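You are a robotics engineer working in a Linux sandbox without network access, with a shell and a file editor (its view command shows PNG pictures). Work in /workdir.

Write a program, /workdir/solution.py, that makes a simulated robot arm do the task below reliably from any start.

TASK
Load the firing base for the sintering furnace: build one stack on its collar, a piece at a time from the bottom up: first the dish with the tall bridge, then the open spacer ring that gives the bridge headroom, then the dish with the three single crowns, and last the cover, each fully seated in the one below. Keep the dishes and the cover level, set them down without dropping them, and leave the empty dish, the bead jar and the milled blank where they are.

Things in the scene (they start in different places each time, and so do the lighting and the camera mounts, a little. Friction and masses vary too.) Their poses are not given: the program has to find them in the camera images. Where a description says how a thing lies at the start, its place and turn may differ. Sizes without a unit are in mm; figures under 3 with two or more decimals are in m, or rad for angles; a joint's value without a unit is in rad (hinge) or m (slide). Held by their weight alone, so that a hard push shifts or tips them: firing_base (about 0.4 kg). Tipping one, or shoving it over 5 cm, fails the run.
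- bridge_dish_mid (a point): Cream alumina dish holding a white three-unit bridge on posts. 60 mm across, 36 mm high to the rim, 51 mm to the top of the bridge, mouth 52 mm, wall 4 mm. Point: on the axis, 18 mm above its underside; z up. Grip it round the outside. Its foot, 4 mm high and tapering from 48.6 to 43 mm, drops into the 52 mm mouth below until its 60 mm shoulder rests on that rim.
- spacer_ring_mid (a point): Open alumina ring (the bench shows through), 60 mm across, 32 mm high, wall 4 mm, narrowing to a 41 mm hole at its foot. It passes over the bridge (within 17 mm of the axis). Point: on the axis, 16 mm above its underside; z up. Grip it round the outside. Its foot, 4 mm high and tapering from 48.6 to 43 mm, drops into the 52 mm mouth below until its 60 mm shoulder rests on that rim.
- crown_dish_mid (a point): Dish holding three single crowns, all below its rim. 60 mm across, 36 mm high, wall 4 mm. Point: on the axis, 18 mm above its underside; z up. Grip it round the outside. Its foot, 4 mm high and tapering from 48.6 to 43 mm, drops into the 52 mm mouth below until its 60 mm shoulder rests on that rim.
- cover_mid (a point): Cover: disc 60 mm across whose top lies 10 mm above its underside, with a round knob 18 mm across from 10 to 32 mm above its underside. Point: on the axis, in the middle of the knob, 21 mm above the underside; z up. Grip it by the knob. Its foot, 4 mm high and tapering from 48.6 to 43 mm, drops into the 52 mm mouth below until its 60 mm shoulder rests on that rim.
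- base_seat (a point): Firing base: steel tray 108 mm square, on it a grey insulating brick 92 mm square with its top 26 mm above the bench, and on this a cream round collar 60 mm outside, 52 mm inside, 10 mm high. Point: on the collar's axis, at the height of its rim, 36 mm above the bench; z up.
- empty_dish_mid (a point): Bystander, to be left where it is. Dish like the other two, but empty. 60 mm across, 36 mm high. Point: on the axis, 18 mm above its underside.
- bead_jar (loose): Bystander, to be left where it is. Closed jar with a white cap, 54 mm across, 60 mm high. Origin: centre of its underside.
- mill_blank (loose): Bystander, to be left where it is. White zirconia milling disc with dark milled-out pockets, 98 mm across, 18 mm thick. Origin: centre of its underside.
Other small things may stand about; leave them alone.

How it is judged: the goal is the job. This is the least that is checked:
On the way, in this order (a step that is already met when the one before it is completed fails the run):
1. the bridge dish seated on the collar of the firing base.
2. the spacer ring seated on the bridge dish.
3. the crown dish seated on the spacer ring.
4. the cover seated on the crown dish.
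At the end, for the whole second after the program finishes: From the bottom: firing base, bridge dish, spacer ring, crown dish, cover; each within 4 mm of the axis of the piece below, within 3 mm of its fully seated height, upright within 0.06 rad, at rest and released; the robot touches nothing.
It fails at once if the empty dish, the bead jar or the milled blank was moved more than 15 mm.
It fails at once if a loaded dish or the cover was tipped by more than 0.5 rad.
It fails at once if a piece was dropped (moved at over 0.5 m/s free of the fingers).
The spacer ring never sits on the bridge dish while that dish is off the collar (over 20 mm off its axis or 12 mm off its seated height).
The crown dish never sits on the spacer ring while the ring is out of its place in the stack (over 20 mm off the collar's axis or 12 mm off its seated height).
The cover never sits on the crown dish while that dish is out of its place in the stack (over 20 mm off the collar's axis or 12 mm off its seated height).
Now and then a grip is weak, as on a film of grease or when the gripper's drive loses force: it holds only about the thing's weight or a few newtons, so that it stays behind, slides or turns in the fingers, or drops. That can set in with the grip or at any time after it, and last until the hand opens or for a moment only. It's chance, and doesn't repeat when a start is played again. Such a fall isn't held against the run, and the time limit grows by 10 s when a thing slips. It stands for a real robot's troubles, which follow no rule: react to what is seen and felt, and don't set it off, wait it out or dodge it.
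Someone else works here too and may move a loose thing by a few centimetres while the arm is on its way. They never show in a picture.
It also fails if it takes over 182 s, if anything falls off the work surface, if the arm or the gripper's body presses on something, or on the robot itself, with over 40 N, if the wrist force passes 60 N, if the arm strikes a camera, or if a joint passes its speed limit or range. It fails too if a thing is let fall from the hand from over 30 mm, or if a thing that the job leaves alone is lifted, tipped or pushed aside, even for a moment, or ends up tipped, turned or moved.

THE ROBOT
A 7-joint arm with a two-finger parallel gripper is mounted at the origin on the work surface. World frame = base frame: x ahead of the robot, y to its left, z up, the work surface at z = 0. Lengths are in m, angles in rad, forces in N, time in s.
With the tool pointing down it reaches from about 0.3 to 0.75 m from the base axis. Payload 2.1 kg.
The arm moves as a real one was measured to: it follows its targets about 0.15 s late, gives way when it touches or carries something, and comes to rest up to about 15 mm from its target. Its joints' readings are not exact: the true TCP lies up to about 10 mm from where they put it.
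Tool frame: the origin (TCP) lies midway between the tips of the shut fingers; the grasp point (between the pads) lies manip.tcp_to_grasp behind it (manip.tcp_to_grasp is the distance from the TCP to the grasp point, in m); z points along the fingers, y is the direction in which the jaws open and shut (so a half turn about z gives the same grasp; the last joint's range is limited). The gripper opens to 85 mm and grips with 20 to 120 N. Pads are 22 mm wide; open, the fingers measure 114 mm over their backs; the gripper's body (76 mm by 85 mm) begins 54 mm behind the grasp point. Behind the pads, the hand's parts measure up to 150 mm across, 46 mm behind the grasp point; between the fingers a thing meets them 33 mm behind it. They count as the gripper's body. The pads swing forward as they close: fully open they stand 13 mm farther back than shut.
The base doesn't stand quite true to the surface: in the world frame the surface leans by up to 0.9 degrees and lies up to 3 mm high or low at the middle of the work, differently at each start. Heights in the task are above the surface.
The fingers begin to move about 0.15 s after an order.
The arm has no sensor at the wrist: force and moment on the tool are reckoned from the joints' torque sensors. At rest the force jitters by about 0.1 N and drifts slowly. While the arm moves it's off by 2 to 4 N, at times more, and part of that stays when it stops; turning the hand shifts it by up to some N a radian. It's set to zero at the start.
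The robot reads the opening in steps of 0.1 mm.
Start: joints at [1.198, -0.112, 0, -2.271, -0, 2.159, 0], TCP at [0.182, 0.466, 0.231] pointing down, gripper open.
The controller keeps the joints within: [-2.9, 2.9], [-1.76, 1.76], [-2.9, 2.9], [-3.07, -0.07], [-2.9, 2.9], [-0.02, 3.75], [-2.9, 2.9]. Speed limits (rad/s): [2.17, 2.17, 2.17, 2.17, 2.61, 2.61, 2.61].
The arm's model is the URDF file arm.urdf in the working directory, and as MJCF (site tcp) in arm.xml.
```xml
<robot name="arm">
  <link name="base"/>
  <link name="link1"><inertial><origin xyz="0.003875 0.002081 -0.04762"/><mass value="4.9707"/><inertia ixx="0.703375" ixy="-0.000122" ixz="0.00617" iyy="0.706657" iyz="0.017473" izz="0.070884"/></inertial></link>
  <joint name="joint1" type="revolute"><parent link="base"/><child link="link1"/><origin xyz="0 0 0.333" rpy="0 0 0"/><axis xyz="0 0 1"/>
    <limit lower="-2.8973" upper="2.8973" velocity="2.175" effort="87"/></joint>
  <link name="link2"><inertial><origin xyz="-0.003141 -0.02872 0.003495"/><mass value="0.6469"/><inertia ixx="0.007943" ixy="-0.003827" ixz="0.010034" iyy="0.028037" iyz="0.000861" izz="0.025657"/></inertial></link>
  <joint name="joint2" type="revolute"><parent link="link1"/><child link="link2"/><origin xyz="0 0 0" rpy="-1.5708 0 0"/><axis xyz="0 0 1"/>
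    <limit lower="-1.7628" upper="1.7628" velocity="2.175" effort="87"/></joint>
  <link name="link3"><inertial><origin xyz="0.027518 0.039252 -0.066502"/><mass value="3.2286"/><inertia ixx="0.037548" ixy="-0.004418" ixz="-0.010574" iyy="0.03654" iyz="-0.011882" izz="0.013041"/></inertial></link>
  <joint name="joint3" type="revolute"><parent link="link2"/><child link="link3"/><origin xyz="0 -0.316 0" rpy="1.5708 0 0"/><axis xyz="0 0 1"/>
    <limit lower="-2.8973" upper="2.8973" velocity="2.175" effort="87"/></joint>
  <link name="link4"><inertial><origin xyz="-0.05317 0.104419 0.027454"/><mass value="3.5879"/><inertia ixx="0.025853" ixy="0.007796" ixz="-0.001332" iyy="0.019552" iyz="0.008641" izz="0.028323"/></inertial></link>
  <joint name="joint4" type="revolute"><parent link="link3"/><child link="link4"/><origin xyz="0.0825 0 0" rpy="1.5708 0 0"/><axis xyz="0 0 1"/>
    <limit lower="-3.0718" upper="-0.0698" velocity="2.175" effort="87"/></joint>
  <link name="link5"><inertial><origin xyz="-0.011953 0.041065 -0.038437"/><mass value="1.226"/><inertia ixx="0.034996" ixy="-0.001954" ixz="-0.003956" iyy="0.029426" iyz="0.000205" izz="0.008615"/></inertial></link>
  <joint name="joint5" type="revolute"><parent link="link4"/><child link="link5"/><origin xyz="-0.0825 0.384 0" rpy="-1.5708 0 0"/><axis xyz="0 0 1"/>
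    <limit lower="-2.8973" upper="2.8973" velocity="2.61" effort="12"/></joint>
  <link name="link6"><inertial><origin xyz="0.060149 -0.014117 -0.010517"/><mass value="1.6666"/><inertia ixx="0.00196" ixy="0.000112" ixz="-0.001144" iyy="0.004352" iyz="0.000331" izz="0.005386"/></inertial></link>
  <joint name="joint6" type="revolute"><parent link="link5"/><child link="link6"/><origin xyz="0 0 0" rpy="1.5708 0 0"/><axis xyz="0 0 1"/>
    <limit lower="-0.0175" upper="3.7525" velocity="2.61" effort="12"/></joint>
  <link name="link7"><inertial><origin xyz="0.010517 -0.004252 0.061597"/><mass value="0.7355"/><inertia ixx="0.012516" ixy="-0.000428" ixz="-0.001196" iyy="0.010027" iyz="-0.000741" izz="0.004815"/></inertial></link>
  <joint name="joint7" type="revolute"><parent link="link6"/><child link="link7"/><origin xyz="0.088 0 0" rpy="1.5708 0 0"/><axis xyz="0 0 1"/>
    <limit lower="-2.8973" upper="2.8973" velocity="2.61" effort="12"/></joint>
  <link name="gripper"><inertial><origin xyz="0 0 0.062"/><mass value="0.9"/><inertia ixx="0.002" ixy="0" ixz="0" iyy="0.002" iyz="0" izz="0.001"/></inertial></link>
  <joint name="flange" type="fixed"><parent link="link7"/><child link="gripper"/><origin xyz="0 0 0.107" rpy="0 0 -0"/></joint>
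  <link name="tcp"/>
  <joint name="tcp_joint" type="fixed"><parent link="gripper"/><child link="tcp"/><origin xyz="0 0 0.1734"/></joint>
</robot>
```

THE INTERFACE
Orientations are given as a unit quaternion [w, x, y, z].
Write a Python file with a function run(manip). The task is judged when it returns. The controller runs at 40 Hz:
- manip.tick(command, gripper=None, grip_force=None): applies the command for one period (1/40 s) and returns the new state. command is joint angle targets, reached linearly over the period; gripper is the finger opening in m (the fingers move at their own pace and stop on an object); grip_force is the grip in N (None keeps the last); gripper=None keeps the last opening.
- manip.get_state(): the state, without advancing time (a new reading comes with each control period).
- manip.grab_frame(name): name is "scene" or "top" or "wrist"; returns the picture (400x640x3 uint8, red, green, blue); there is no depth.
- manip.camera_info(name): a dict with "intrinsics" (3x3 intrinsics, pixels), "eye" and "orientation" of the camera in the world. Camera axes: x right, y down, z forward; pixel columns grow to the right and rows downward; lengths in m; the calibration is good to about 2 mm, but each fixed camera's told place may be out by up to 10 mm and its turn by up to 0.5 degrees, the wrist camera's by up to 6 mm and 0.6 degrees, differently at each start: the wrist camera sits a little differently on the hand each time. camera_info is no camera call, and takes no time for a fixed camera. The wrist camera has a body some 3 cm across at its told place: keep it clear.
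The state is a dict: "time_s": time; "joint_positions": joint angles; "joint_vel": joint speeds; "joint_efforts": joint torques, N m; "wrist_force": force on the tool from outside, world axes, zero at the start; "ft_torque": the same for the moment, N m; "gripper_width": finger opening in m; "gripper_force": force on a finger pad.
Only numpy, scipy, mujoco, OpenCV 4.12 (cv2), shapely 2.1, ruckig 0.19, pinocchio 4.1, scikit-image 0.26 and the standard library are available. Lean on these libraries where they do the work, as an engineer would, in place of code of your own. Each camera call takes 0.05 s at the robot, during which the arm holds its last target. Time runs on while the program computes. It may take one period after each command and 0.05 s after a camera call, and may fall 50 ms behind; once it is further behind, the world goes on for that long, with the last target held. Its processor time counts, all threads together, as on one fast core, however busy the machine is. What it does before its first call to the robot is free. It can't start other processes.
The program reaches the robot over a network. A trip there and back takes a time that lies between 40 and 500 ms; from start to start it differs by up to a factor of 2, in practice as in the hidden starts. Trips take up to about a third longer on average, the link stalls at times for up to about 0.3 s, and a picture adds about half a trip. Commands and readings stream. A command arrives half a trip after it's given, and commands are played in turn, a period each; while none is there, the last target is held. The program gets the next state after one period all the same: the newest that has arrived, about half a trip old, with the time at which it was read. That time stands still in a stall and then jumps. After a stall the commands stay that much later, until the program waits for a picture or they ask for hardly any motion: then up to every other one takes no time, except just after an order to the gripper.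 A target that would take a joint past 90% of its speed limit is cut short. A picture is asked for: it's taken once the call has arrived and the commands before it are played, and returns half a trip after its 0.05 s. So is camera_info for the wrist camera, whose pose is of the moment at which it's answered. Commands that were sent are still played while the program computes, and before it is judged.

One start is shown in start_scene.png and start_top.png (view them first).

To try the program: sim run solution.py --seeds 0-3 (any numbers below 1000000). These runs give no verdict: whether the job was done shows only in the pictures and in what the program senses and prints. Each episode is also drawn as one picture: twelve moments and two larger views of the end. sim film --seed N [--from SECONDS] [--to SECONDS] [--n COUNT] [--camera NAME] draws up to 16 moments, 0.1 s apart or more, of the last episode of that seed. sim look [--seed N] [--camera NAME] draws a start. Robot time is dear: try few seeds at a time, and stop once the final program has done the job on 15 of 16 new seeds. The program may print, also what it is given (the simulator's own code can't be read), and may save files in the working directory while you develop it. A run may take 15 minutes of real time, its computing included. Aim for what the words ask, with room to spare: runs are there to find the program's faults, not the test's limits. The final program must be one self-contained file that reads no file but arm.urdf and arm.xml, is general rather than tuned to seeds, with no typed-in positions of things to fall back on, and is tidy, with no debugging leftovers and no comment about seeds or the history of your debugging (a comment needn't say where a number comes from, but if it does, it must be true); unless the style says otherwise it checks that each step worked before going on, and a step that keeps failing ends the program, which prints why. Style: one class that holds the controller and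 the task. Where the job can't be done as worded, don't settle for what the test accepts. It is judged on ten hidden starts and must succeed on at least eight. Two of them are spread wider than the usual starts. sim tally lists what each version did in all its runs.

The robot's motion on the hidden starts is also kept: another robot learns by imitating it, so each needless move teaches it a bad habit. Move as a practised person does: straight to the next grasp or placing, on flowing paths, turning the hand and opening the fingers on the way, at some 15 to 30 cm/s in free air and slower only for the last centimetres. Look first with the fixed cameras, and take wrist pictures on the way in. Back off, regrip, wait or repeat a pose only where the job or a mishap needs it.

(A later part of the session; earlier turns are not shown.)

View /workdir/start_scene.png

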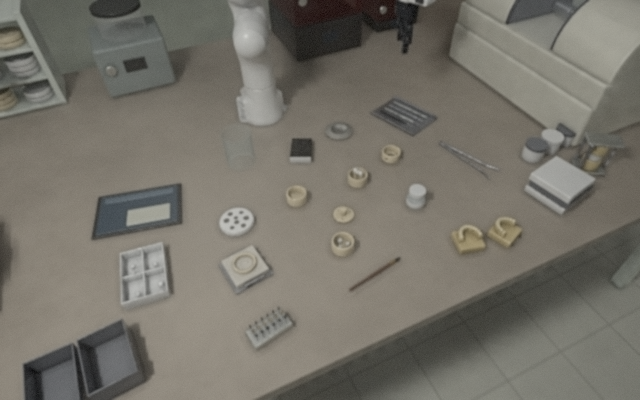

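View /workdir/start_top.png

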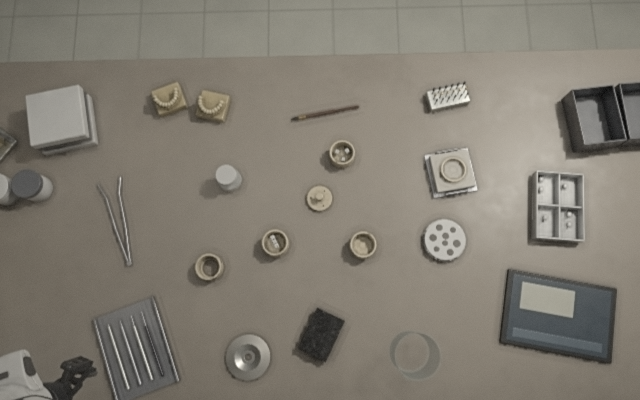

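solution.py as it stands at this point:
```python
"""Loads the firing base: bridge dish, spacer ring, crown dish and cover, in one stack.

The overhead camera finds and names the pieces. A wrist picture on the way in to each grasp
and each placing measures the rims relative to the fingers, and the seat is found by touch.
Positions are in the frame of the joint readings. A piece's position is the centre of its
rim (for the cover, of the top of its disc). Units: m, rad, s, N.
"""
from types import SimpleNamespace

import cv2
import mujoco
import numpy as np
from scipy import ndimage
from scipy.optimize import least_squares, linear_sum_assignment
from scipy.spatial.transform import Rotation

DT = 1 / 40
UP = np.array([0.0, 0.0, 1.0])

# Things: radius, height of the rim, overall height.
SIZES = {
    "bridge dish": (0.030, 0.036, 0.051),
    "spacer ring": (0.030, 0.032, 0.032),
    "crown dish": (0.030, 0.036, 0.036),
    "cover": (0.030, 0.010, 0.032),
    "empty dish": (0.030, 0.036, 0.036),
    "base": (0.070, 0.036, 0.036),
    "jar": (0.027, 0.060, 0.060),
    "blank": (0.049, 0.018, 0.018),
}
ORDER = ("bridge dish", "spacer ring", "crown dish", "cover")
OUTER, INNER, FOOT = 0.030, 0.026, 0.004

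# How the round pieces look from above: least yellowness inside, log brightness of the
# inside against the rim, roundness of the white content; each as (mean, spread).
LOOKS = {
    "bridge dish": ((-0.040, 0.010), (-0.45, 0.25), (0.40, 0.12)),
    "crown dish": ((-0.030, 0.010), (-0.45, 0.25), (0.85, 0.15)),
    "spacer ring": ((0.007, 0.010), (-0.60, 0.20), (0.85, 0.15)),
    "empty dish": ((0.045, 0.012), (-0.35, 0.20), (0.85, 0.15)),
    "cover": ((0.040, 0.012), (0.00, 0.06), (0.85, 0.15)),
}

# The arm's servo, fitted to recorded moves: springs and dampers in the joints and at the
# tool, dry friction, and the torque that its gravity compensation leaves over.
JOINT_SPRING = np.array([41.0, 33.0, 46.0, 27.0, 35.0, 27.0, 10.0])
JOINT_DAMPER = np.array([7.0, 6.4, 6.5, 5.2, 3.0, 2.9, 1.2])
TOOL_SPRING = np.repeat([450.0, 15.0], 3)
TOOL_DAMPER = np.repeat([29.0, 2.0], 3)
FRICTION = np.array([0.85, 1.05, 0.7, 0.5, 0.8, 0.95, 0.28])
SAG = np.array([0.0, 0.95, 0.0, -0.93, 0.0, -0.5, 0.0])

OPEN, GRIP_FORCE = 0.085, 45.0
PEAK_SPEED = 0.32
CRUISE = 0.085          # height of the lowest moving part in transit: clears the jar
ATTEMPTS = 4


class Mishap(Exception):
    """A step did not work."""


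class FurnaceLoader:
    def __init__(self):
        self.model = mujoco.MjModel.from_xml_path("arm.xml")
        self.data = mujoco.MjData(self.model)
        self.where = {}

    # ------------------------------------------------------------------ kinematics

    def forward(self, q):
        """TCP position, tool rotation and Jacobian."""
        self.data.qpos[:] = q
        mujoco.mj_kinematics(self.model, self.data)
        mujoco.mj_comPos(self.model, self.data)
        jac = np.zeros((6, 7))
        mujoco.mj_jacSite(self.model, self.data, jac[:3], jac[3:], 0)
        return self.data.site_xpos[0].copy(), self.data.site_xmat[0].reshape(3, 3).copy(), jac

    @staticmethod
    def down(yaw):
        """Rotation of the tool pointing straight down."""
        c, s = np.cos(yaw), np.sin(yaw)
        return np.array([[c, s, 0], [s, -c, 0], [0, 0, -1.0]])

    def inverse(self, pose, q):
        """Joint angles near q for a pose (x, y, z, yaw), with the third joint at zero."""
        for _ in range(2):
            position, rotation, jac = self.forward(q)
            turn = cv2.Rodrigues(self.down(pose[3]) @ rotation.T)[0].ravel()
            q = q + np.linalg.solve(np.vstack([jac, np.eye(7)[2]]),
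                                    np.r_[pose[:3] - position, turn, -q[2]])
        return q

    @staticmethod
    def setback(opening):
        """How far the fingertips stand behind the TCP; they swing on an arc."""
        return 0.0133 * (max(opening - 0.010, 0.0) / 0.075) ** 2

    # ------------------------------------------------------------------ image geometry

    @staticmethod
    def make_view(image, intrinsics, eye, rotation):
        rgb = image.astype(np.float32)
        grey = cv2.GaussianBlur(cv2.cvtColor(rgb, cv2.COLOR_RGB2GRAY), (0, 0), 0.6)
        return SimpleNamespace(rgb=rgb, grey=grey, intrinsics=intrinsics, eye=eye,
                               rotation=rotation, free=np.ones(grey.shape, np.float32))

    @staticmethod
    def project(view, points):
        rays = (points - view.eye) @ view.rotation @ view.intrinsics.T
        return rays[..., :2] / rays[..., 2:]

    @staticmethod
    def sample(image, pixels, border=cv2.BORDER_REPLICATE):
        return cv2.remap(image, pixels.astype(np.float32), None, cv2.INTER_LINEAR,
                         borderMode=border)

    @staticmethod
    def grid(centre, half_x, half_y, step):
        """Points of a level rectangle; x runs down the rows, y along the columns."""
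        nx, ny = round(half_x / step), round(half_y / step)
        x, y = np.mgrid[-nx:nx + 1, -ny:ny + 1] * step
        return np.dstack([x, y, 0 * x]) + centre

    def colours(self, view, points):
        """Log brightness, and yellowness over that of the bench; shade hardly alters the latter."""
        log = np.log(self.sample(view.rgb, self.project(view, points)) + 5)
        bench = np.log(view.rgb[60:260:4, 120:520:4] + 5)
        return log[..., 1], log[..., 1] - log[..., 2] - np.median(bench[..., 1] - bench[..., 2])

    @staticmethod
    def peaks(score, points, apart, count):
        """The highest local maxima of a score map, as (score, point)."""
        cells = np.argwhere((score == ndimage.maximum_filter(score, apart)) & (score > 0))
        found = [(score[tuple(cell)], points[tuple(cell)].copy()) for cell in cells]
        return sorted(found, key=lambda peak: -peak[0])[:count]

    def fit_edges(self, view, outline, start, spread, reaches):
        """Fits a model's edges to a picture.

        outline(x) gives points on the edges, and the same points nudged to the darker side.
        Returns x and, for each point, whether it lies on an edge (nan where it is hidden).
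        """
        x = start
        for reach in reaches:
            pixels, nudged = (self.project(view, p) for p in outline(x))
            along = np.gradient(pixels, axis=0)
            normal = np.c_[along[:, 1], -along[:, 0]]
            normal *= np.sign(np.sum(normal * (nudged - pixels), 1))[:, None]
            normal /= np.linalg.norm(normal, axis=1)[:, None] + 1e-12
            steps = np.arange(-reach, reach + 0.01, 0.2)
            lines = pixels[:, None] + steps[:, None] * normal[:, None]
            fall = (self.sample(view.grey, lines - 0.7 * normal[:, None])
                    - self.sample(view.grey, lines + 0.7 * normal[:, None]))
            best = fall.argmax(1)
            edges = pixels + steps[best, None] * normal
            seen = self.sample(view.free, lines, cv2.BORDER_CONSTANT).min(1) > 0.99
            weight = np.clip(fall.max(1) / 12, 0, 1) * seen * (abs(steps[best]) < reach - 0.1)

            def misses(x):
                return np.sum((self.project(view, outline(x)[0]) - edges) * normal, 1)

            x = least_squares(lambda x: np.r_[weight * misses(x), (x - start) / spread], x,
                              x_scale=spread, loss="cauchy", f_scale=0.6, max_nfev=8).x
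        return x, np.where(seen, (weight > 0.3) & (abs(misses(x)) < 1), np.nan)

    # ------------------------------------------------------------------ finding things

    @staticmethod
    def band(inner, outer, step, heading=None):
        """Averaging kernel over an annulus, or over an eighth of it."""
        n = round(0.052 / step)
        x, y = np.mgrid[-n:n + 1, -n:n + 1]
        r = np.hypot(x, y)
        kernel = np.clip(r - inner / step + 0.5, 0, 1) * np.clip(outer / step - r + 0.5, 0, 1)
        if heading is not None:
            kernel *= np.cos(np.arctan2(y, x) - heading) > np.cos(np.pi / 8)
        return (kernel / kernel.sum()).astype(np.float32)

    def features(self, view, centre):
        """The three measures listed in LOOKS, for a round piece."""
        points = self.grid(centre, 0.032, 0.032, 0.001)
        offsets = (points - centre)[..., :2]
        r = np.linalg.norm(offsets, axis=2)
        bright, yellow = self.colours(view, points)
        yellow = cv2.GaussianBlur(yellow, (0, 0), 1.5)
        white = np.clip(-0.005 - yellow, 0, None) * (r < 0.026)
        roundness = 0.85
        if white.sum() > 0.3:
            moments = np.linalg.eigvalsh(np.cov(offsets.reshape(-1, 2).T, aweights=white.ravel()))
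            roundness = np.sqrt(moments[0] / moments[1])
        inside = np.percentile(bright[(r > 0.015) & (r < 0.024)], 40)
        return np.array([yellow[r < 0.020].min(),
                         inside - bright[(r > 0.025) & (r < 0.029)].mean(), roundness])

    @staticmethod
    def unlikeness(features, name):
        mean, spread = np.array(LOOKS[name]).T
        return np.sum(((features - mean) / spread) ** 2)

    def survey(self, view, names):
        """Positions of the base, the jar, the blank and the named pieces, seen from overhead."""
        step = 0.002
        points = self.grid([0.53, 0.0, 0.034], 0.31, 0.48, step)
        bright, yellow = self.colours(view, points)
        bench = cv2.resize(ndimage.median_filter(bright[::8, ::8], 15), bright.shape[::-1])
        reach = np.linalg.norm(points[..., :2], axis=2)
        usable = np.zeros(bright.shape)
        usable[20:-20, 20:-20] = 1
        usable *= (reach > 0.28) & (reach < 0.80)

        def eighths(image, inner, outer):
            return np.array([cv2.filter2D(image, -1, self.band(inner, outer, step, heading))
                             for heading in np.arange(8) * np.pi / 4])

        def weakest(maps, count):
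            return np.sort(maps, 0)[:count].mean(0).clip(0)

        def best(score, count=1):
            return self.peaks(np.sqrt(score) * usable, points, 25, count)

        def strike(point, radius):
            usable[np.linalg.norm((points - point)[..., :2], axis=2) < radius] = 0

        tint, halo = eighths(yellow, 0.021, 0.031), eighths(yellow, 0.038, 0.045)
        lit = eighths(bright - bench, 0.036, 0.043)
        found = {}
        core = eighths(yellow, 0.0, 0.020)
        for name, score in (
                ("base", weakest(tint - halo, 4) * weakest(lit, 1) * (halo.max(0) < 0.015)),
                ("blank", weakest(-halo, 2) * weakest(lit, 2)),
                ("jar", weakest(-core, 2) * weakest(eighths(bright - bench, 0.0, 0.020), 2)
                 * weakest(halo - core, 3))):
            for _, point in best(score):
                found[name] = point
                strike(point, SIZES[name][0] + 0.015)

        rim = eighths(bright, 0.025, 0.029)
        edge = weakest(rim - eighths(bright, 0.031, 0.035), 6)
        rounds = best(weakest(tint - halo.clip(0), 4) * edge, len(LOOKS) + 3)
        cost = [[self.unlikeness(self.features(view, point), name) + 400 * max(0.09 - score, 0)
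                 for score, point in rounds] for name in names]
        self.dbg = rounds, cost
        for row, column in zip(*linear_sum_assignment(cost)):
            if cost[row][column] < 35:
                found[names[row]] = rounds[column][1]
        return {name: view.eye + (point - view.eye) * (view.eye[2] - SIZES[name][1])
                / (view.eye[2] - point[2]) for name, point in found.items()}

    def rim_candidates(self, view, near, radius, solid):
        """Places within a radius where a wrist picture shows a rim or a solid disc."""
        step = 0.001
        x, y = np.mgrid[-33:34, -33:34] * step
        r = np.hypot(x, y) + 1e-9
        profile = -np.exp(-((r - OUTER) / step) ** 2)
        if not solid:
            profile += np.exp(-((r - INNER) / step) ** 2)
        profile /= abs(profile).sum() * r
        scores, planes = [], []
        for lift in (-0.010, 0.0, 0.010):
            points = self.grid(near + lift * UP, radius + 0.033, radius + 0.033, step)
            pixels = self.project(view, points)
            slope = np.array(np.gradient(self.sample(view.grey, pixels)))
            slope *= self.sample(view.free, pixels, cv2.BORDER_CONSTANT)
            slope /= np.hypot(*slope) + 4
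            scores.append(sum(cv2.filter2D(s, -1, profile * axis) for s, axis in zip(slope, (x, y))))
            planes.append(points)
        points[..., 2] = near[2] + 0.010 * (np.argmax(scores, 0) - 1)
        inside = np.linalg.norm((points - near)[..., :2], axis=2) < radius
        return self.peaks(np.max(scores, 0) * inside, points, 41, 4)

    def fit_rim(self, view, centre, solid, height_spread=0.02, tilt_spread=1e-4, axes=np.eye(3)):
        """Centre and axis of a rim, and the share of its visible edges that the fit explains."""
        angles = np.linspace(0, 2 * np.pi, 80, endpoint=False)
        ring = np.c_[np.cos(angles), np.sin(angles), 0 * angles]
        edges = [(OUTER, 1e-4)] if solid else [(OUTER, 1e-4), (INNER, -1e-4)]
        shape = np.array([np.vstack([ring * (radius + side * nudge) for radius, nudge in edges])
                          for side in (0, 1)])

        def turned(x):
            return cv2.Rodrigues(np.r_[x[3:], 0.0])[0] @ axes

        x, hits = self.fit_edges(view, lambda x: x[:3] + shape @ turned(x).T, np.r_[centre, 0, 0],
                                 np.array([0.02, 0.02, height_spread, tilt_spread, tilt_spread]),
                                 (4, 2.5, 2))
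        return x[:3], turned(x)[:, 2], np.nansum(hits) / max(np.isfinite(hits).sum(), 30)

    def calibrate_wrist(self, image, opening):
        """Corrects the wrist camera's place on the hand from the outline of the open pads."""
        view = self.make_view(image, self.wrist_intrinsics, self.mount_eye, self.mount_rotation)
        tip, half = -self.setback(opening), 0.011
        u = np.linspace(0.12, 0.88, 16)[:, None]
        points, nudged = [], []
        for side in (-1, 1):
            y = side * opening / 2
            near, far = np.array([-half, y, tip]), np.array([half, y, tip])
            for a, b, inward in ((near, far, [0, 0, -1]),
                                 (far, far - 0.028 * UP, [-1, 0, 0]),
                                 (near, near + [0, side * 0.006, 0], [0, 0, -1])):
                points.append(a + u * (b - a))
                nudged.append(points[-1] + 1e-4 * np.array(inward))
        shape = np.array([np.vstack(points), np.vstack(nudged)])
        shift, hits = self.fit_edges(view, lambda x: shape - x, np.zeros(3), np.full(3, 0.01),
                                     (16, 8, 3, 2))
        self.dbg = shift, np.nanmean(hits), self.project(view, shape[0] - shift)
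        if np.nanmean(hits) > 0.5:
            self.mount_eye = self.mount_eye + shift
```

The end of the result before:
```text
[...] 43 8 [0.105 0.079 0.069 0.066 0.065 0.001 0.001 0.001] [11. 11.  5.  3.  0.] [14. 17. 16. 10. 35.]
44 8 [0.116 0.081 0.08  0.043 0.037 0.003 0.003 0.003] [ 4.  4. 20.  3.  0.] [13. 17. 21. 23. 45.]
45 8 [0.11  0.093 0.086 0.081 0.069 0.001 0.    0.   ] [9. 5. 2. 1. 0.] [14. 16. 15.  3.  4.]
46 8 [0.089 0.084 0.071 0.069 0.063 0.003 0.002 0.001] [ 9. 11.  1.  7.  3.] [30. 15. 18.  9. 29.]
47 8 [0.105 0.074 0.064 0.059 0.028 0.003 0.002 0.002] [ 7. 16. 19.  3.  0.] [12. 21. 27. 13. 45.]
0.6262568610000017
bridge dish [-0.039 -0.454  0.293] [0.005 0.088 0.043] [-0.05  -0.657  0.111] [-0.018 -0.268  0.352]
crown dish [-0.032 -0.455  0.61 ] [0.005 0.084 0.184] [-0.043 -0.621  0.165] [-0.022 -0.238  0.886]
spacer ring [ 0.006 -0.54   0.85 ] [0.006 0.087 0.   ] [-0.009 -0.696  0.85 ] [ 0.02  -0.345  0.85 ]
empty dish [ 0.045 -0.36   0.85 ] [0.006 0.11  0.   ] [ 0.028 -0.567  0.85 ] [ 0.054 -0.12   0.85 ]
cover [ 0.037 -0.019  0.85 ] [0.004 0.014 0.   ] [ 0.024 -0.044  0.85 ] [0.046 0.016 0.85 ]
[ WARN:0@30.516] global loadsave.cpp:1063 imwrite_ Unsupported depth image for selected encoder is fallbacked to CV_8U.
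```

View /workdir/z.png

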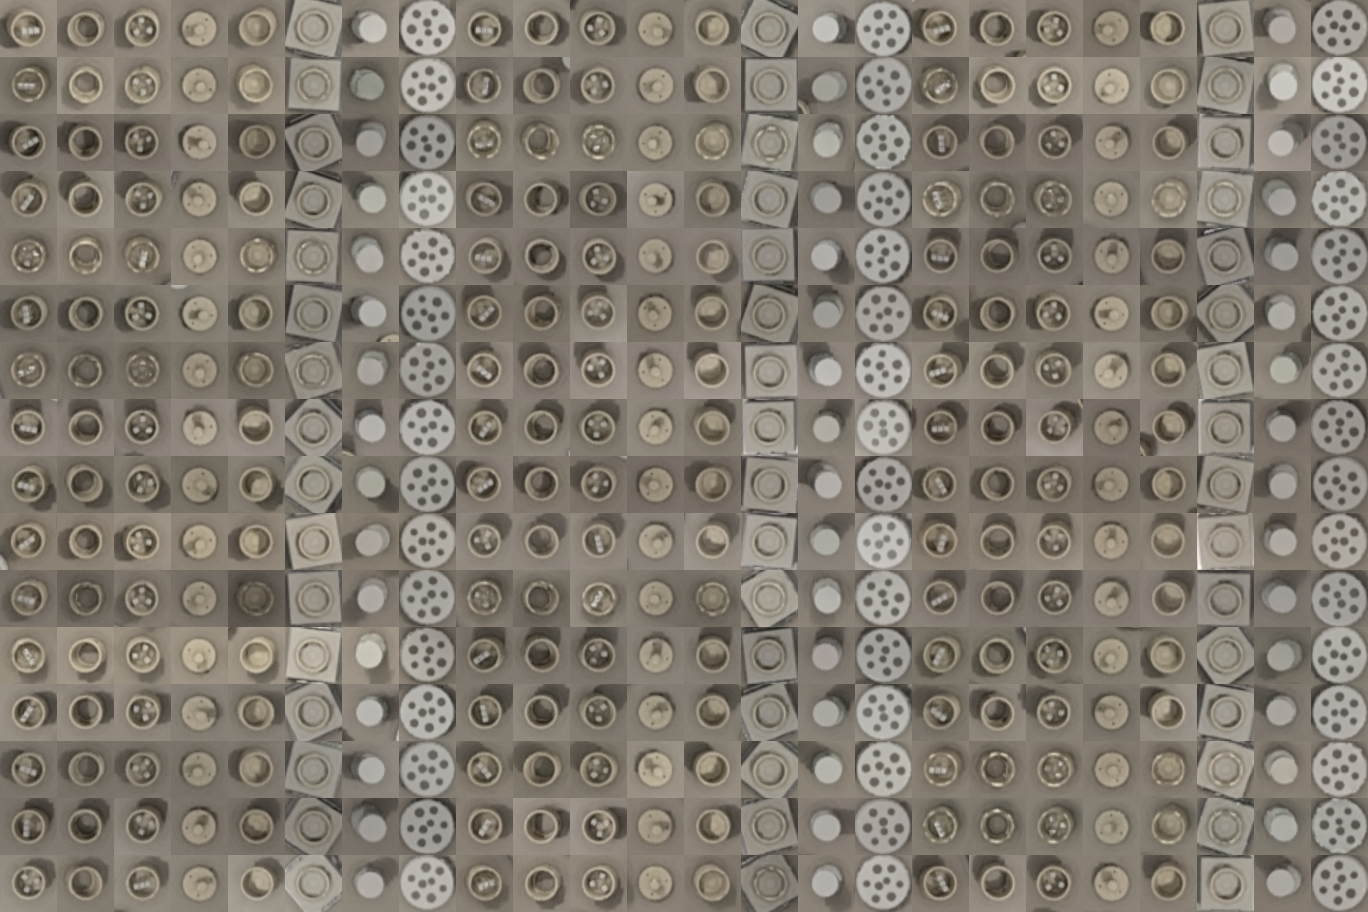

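```bash
cd /workdir; python - <<'E'
s=open('solution.py').read()
a=s.index('        offsets = (points - centre)[..., :2]');b=s.index('    @staticmethod\n    def unlikeness')
s=s[:a]+'''        r = np.linalg.norm(points - centre, axis=2)
        bright, yellow = self.colours(view, points)
        yellow = cv2.GaussianBlur(yellow, (0, 0), 1.3)
        bars = []
        for angle in np.arange(12) * np.pi / 12:
            end = np.rint(10 * np.array([np.cos(angle), np.sin(angle)])).astype(int)
            line = cv2.line(np.zeros((21, 21), np.uint8), 10 - end, 10 + end, 1)
            bars.append(cv2.dilate(yellow, line)[r < 0.014].min())
        spot = yellow[r < 0.020].min()
        inside = np.percentile(bright[(r > 0.015) & (r < 0.024)], 40)
        return np.array([spot, min(bars) - spot, inside - bright[(r > 0.025) & (r < 0.029)].mean()])

'''+s[b:]
a=s.index('# How the round');b=s.index("# The arm's servo")
s=s[:a]+'''# How the round pieces look from above, as (mean, spread): yellowness of the whitest spot
# inside, how much yellower the whitest 20 mm bar is, log brightness of the inside less the rim's.
LOOKS = {
    "bridge dish": ((-0.040, 0.010), (0.012, 0.010), (-0.45, 0.20)),
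    "crown dish": ((-0.033, 0.010), (0.055, 0.015), (-0.45, 0.20)),
    "spacer ring": ((0.006, 0.010), (0.012, 0.010), (-0.55, 0.20)),
    "empty dish": ((0.045, 0.012), (0.012, 0.010), (-0.35, 0.20)),
    "cover": ((0.037, 0.012), (0.008, 0.010), (-0.02, 0.06)),
}

'''+s[b:]
s=s.replace("n = round(0.052 / step)","n = round(outer / step) + 1")
s=s.replace("edge = weakest(rim - eighths(bright, 0.031, 0.035), 6)","edge = weakest(rim - np.minimum(eighths(bright, 0.031, 0.035),\n                                        eighths(bright, 0.019, 0.023)), 6)")
s=s.replace("400 * max(0.09 - score, 0)","1000 * max(0.05 - score, 0)")
open('solution.py','w').write(s)
E
OMP_NUM_THREADS=1 python t8.py
cat > t9.py <<'E'
from solution import *
import pickle,glob,time
np.set_printoptions(precision=3,suppress=True,linewidth=160)
Q=lambda ci:Rotation.from_quat(np.roll(ci['orientation'],-1)).as_matrix()
L=FurnaceLoader();tiles=[]
for f in sorted(glob.glob('data/arm*')):
    D=pickle.load(open(f,'rb'));im,a,b,_,_=D['pics'][0];wi=D['wi'];p,Rt,_=L.forward(b['joint_positions'])
    L.wrist_intrinsics=wi['intrinsics'];e0=Rt.T@(wi['eye']-p);L.mount_rotation=Rt.T@Q(wi)
    for im in [x[0] for x in D['pics'][5::-1]]:
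        L.mount_eye=e0;L.calibrate_wrist(im,b['gripper_width']);print(L.dbg[0]*1e3,L.dbg[1])
    z=cv2.resize(im[230:330,200:460,::-1],None,fx=5,fy=5,interpolation=0)
    for u in L.dbg[2]:cv2.circle(z,((u-[200,230]+.5)*5).astype(int),1,(0,0,255),-1)
    tiles.append(z)
    ci=D['top'][1];W=L.survey(L.make_view(D['top'][0],ci['intrinsics'],ci['eye'],Q(ci)),list(LOOKS))
    for im,a,b,pp,_ in D['pics'][1:]:
        n=min(W,key=lambda n:np.linalg.norm(W[n][:2]-pp));p,Rt,_=L.forward(b['joint_positions'])
        v=L.make_view(im,wi['intrinsics'],p+Rt@L.mount_eye,Rt@L.mount_rotation);t=time.process_time()
        c=L.rim_candidates(v,W[n],.06,n=='cover');x,ax,q=L.fit_rim(v,c[0][1],n=='cover')
        print(f'{n:12}',np.array([s for s,_ in c]),(x*1e3).round(1),((x-W[n])*1e3).round(1),round(q,2),L.features(v,x),round(time.process_time()-t,3))
cv2.imwrite('z2.png',np.vstack(tiles))
E
OMP_NUM_THREADS=1 python t9.py
```

View /workdir/z.png

View /workdir/z2.png

```text
0 8 [0.114 0.11  0.102 0.1   0.086 0.006 0.002 0.002] [0. 3. 1. 0. 0.] [27.  8. 18.  3. 21.]
1 8 [0.105 0.105 0.1   0.097 0.088 0.004 0.003 0.003] [0. 2. 1. 1. 1.] [27. 11. 16.  4. 11.]
2 8 [0.134 0.133 0.12  0.117 0.085 0.008 0.005 0.005] [1. 0. 1. 0. 1.] [20. 11. 13.  5. 30.]
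3 8 [0.129 0.116 0.111 0.108 0.1   0.005 0.004 0.004] [0. 1. 1. 1. 1.] [14. 10. 10.  3. 46.]
4 8 [0.113 0.106 0.092 0.091 0.084 0.008 0.007 0.004] [1. 1. 1. 2. 1.] [25. 11. 17.  4.  4.]
5 8 [0.143 0.137 0.131 0.121 0.101 0.002 0.002 0.002] [0. 3. 0. 0. 0.] [22. 11. 14.  4. 32.]
6 8 [0.107 0.103 0.101 0.097 0.093 0.006 0.004 0.001] [1. 2. 1. 1. 0.] [16.  7. 17.  3. 11.]
7 8 [0.138 0.135 0.117 0.108 0.098 0.02  0.007 0.006] [1. 2. 0. 1. 1.] [26. 11. 10.  4. 27.]
8 8 [0.123 0.119 0.116 0.113 0.112 0.004 0.003 0.002] [1. 1. 2. 0. 1.] [30. 10. 16.  4. 15.]
9 8 [0.12  0.117 0.117 0.109 0.096 0.006 0.003 0.002] [0. 4. 1. 0. 1.] [21. 11. 13.  4. 36.]
10 8 [0.116 0.114 0.107 0.106 0.09  0.002 0.002 0.001] [0. 0. 0. 1. 0.] [22. 10. 17.  3.  5.]
11 8 [0.113 0.104 0.101 0.095 0.09  0.004 0.004 0.003] [0. 1. 0. 0. 1.] [20.  9. 16.  5. 17.]
12 8 [0.128 0.122 0.121 0.115 0.098 0.006 0.004 0.003] [0. 1. 0. 0. 0.] [21.  9. 17.  4. 37.]
13 8 [0.125 0.108 0.102 0.101 0.099 0.005 0.005 0.001] [0. 1. 0. 1. 0.] [22.  8. 19.  3. 11.]
14 8 [0.132 0.12  0.119 0.101 0.09  0.006 0.006 0.004] [0. 1. 1. 0. 0.] [15. 10. 18.  4. 42.]
15 8 [0.119 0.109 0.108 0.104 0.092 0.006 0.003 0.003] [0. 0. 1. 2. 0.] [24.  9.  5.  3. 48.]
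16 8 [0.137 0.126 0.123 0.123 0.101 0.002 0.002 0.002] [0. 2. 1. 0. 1.] [14.  8. 19.  3. 30.]
17 8 [0.131 0.11  0.106 0.101 0.098 0.006 0.004 0.002] [0. 1. 0. 1. 0.] [25. 10. 16.  4. 27.]
18 8 [0.105 0.103 0.099 0.091 0.09  0.006 0.003 0.003] [1. 2. 2. 1. 1.] [31.  8. 18.  3. 11.]
19 8 [0.12  0.114 0.112 0.108 0.071 0.003 0.002 0.002] [0. 1. 1. 0. 2.] [14.  9. 11.  6. 18.]
20 8 [0.132 0.12  0.106 0.099 0.086 0.005 0.004 0.003] [1. 1. 1. 1. 1.] [20. 11. 13.  5. 17.]
21 8 [0.107 0.107 0.103 0.098 0.073 0.007 0.003 0.003] [0. 3. 2. 1. 1.] [10. 10. 10.  4. 34.]
22 8 [0.139 0.127 0.113 0.107 0.094 0.024 0.005 0.004] [0. 1. 1. 1. 0.] [27. 10. 14.  3. 35.]
23 8 [0.14  0.137 0.111 0.099 0.088 0.005 0.004 0.003] [0. 2. 1. 0. 0.] [15.  8. 16.  4. 19.]
24 8 [0.13  0.117 0.116 0.114 0.114 0.005 0.003 0.003] [0. 1. 0. 0. 1.] [19. 10. 20.  3. 25.]
25 8 [0.117 0.1   0.097 0.095 0.092 0.005 0.003 0.003] [1. 0. 1. 1. 0.] [19. 11.  8.  4. 47.]
26 8 [0.107 0.105 0.103 0.101 0.099 0.005 0.004 0.003] [1. 2. 0. 1. 1.] [24. 11. 17.  4. 10.]
27 8 [0.142 0.124 0.12  0.106 0.096 0.007 0.006 0.006] [0. 2. 2. 1. 1.] [25. 10. 15.  5. 54.]
28 8 [0.156 0.123 0.117 0.115 0.101 0.013 0.006 0.004] [1. 2. 0. 1. 1.] [23. 13. 18.  4. 48.]
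29 8 [0.133 0.125 0.119 0.104 0.09  0.006 0.005 0.004] [0. 2. 2. 0. 0.] [35.  8. 16.  4. 40.]
30 8 [0.133 0.128 0.12  0.105 0.096 0.005 0.003 0.003] [0. 1. 3. 0. 0.] [ 9.  8. 13.  4. 35.]
31 8 [0.117 0.112 0.112 0.102 0.1   0.008 0.005 0.004] [0. 1. 0. 1. 1.] [20.  9. 18.  4. 14.]
32 8 [0.126 0.122 0.105 0.102 0.101 0.003 0.003 0.003] [1. 2. 2. 1. 1.] [10.  9. 11.  3. 47.]
33 8 [0.108 0.099 0.093 0.091 0.091 0.003 0.003 0.003] [1. 1. 2. 1. 0.] [20. 12. 17.  3.  9.]
34 8 [0.127 0.119 0.119 0.108 0.091 0.005 0.005 0.004] [0. 1. 0. 0. 1.] [23. 11. 12.  4. 36.]
35 8 [0.098 0.097 0.085 0.083 0.074 0.005 0.002 0.002] [1. 1. 1. 1. 1.] [25. 10. 13.  4.  6.]
36 8 [0.129 0.125 0.121 0.117 0.098 0.029 0.005 0.004] [0. 0. 0. 0. 0.] [20.  9. 16.  3. 38.]
37 8 [0.131 0.127 0.117 0.103 0.101 0.006 0.002 0.002] [0. 1. 0. 0. 0.] [25. 10. 15.  4. 28.]
38 8 [0.125 0.104 0.102 0.094 0.093 0.012 0.003 0.003] [3. 2. 1. 0. 1.] [18. 12. 16.  5. 38.]
39 8 [0.13  0.128 0.121 0.109 0.107 0.019 0.018 0.007] [0. 1. 1. 1. 1.] [12. 10.  9.  3. 34.]
40 8 [0.124 0.118 0.117 0.105 0.103 0.005 0.004 0.004] [0. 1. 0. 0. 1.] [19.  9. 15.  4. 23.]
41 8 [0.096 0.093 0.087 0.087 0.082 0.004 0.003 0.003] [0. 1. 2. 2. 0.] [14.  9.  8.  4. 21.]
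42 8 [0.128 0.116 0.114 0.107 0.099 0.006 0.004 0.003] [0. 1. 1. 0. 0.] [30.  9. 15.  3. 25.]
43 8 [0.121 0.109 0.105 0.105 0.094 0.004 0.004 0.002] [0. 4. 1. 0. 1.] [20. 10. 16.  4. 17.]
44 8 [0.127 0.119 0.116 0.101 0.089 0.005 0.004 0.003] [0. 2. 1. 2. 1.] [16. 10.  7.  3. 38.]
45 8 [0.117 0.11  0.11  0.103 0.081 0.002 0.002 0.001] [2. 1. 0. 1. 0.] [23. 13. 17.  3.  3.]
46 8 [0.113 0.109 0.105 0.094 0.084 0.002 0.002 0.002] [0. 2. 0. 2. 0.] [22. 11. 14.  4.  3.]
47 8 [0.119 0.117 0.106 0.105 0.094 0.008 0.005 0.003] [0. 2. 2. 0. 0.] [12. 10. 14.  3. 42.]
0.7543415490000029
bridge dish [-0.041  0.01  -0.425] [0.004 0.003 0.095] [-0.051  0.003 -0.567] [-0.034  0.02  -0.115]
crown dish [-0.032  0.066 -0.419] [0.005 0.009 0.08 ] [-0.043  0.038 -0.555] [-0.019  0.081 -0.25 ]
spacer ring [ 0.005  0.012 -0.496] [0.006 0.005 0.092] [-0.01   0.005 -0.697] [ 0.019  0.025 -0.25 ]
empty dish [ 0.044  0.008 -0.311] [0.006 0.002 0.094] [ 0.028  0.004 -0.462] [ 0.053  0.014 -0.103]
cover [ 0.037  0.013 -0.019] [0.004 0.003 0.014] [ 0.024  0.007 -0.044] [0.046 0.02  0.016]
[ 0.588  1.507 -4.722] 0.71875
[ 0.571  1.514 -4.74 ] 0.6770833333333334
[ 0.588  1.487 -4.681] 0.71875
[ 0.528  1.521 -4.734] 0.65625
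[ 0.568  1.507 -4.715] 0.71875
[ 0.566  1.488 -4.739] 0.6979166666666666
empty dish   [0.69  0.122 0.089 0.079] [ 437.9 -239.    40.4] [ 8.1 -9.4  4.4] 0.96 [ 0.055  0.003 -0.245] 0.039
empty dish   [0.587 0.145 0.123 0.112] [ 437.9 -237.9   40.4] [ 8.1 -8.3  4.4] 0.87 [ 0.058  0.004 -0.215] 0.037
crown dish   [0.74  0.122 0.087 0.068] [ 431.7 -132.5   38.9] [ 9.9 -8.7  2.9] 0.98 [-0.048  0.1   -0.329] 0.033
crown dish   [0.643 0.149 0.145 0.136] [ 431.4 -131.1   39.9] [ 9.6 -7.3  3.9] 0.89 [-0.04   0.096 -0.295] 0.035
cover        [0.755 0.109 0.106 0.098] [ 647.3 -172.8   15. ] [ 10.7 -11.5   5. ] 1.0 [ 0.047  0.007 -0.071] 0.032
cover        [0.692 0.192 0.179 0.131] [ 646.9 -171.6   15.7] [ 10.3 -10.2   5.7] 0.91 [ 0.05   0.003 -0.066] 0.033
spacer ring  [0.733 0.105 0.096 0.094] [722.6  21.5  34.1] [15.9 -8.5  2.1] 0.94 [ 0.012  0.004 -0.357] 0.033
spacer ring  [0.687 0.156 0.134 0.089] [721.9  22.8  35.1] [15.2 -7.3  3.1] 0.9 [ 0.014  0.005 -0.342] 0.035
bridge dish  [0.703 0.114 0.108 0.103] [586.  172.1  38.2] [14.5 -3.6  2.2] 0.92 [-0.047  0.006 -0.294] 0.035
bridge dish  [0.643 0.127 0.12  0.09 ] [585.1 173.4  39.1] [13.6 -2.3  3.1] 0.92 [-0.047  0.004 -0.264] 0.036
base         [0.723 0.107 0.1   0.092] [443.  261.8  37.9] [13.2 -3.8  1.9] 0.91 [-0.015  0.002 -0.143] 0.034
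base         [0.716 0.141 0.138 0.12 ] [442.  262.9  38.4] [12.2 -2.7  2.4] 0.93 [-0.015  0.002 -0.143] 0.034
base         [0.736 0.142 0.084 0.079] [442.6 259.4  36.8] [12.8 -6.1  0.8] 0.94 [-0.013  0.002 -0.11 ] 0.032
base         [0.683 0.157 0.138 0.135] [443.5 264.4  38.5] [13.7 -1.1  2.5] 0.95 [-0.014  0.002 -0.137] 0.034
base         [0.687 0.167 0.131 0.105] [446.3 261.4  39.6] [16.5 -4.2  3.6] 0.94 [-0.017  0.002 -0.135] 0.034
base         [0.674 0.092] [439.7 263.   35.6] [ 9.9 -2.6 -0.4] 0.89 [-0.015  0.002 -0.095] 0.034
base         [0.741 0.126 0.101 0.09 ] [443.  261.8  37.9] [13.2 -3.8  1.9] 0.94 [-0.015  0.002 -0.141] 0.033
[-0.155  3.049 -2.607] 0.3541666666666667
[ 0.69   3.12  -2.794] 0.34375
[ 3.792  3.181 -2.628] 0.5104166666666666
[ 0.33   3.093 -2.784] 0.3541666666666667
[ 3.736  3.128 -2.53 ] 0.6666666666666666
[ 3.786  3.181 -2.588] 0.5520833333333334
crown dish   [0.792 0.112 0.089 0.078] [487.8  88.3  35.6] [ 6.1 -5.6 -0.4] 0.98 [-0.051  0.104 -0.501] 0.034
crown dish   [0.717 0.145 0.125 0.118] [487.3  89.3  35.9] [ 5.6 -4.6 -0.1] 0.94 [-0.05   0.105 -0.528] 0.035
cover        [0.783 0.167 0.11  0.1  ] [524.2 336.4  16. ] [ 6.  -4.4  6. ] 1.0 [ 0.033  0.023 -0.044] 0.035
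cover        [0.691 0.203 0.182 0.151] [523.5 337.2  15.7] [ 5.3 -3.6  5.7] 1.0 [ 0.043  0.015 -0.022] 0.033
bridge dish  [0.748 0.145 0.116 0.114] [ 467.8 -250.8   31.4] [  4.  -11.3  -4.6] 0.98 [-0.054  0.005 -0.449] 0.034
bridge dish  [0.679 0.141 0.136 0.135] [ 468.  -249.9   31.8] [  4.2 -10.3  -4.2] 0.94 [-0.054  0.01  -0.424] 0.036
spacer ring  [0.785 0.116 0.098 0.097] [ 473.4 -126.5   28.9] [ 5.1 -8.3 -3.1] 0.98 [ 0.008  0.004 -0.593] 0.038
spacer ring  [0.755 0.187 0.152 0.114] [ 473.4 -125.4   29.3] [ 5.1 -7.2 -2.7] 0.94 [ 0.006  0.005 -0.525] 0.034
empty dish   [0.782 0.126 0.097 0.072] [606.7  81.5  36.6] [ 7.2 -6.3  0.6] 0.98 [ 0.054  0.006 -0.369] 0.035
empty dish   [0.68  0.14  0.122 0.121] [606.3  82.5  37.1] [ 6.8 -5.4  1.1] 0.91 [ 0.052  0.005 -0.397] 0.036
base         [0.73  0.113 0.1   0.096] [ 593.7 -160.1   32. ] [  8.2 -10.3  -4. ] 1.0 [-0.022  0.003 -0.132] 0.037
base         [0.68  0.136 0.12  0.118] [ 593.7 -159.    32.9] [ 8.2 -9.3 -3.1] 0.98 [-0.021  0.002 -0.207] 0.035
base         [0.728 0.102 0.085 0.083] [ 593.  -161.7   31.6] [  7.5 -12.   -4.4] 1.0 [-0.02   0.002 -0.099] 0.033
base         [0.711 0.164 0.148 0.133] [ 594.4 -158.5   31.9] [ 8.8 -8.8 -4.1] 0.98 [-0.023  0.003 -0.129] 0.032
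base         [0.726 0.112 0.102 0.083] [ 596.5 -160.4   33.9] [ 11.  -10.7  -2.1] 1.0 [-0.021  0.002 -0.083] 0.033
base         [0.73  0.125 0.118 0.109] [ 591.  -159.3   29.9] [ 5.4 -9.6 -6.1] 1.0 [-0.023  0.002 -0.213] 0.033
base         [0.705 0.114 0.105 0.095] [ 593.7 -160.6   31.9] [  8.2 -10.9  -4.1] 0.99 [-0.022  0.002 -0.13 ] 0.032
[ WARN:0@38.631] global loadsave.cpp:1063 imwrite_ Unsupported depth image for selected encoder is fallbacked to CV_8U.
```

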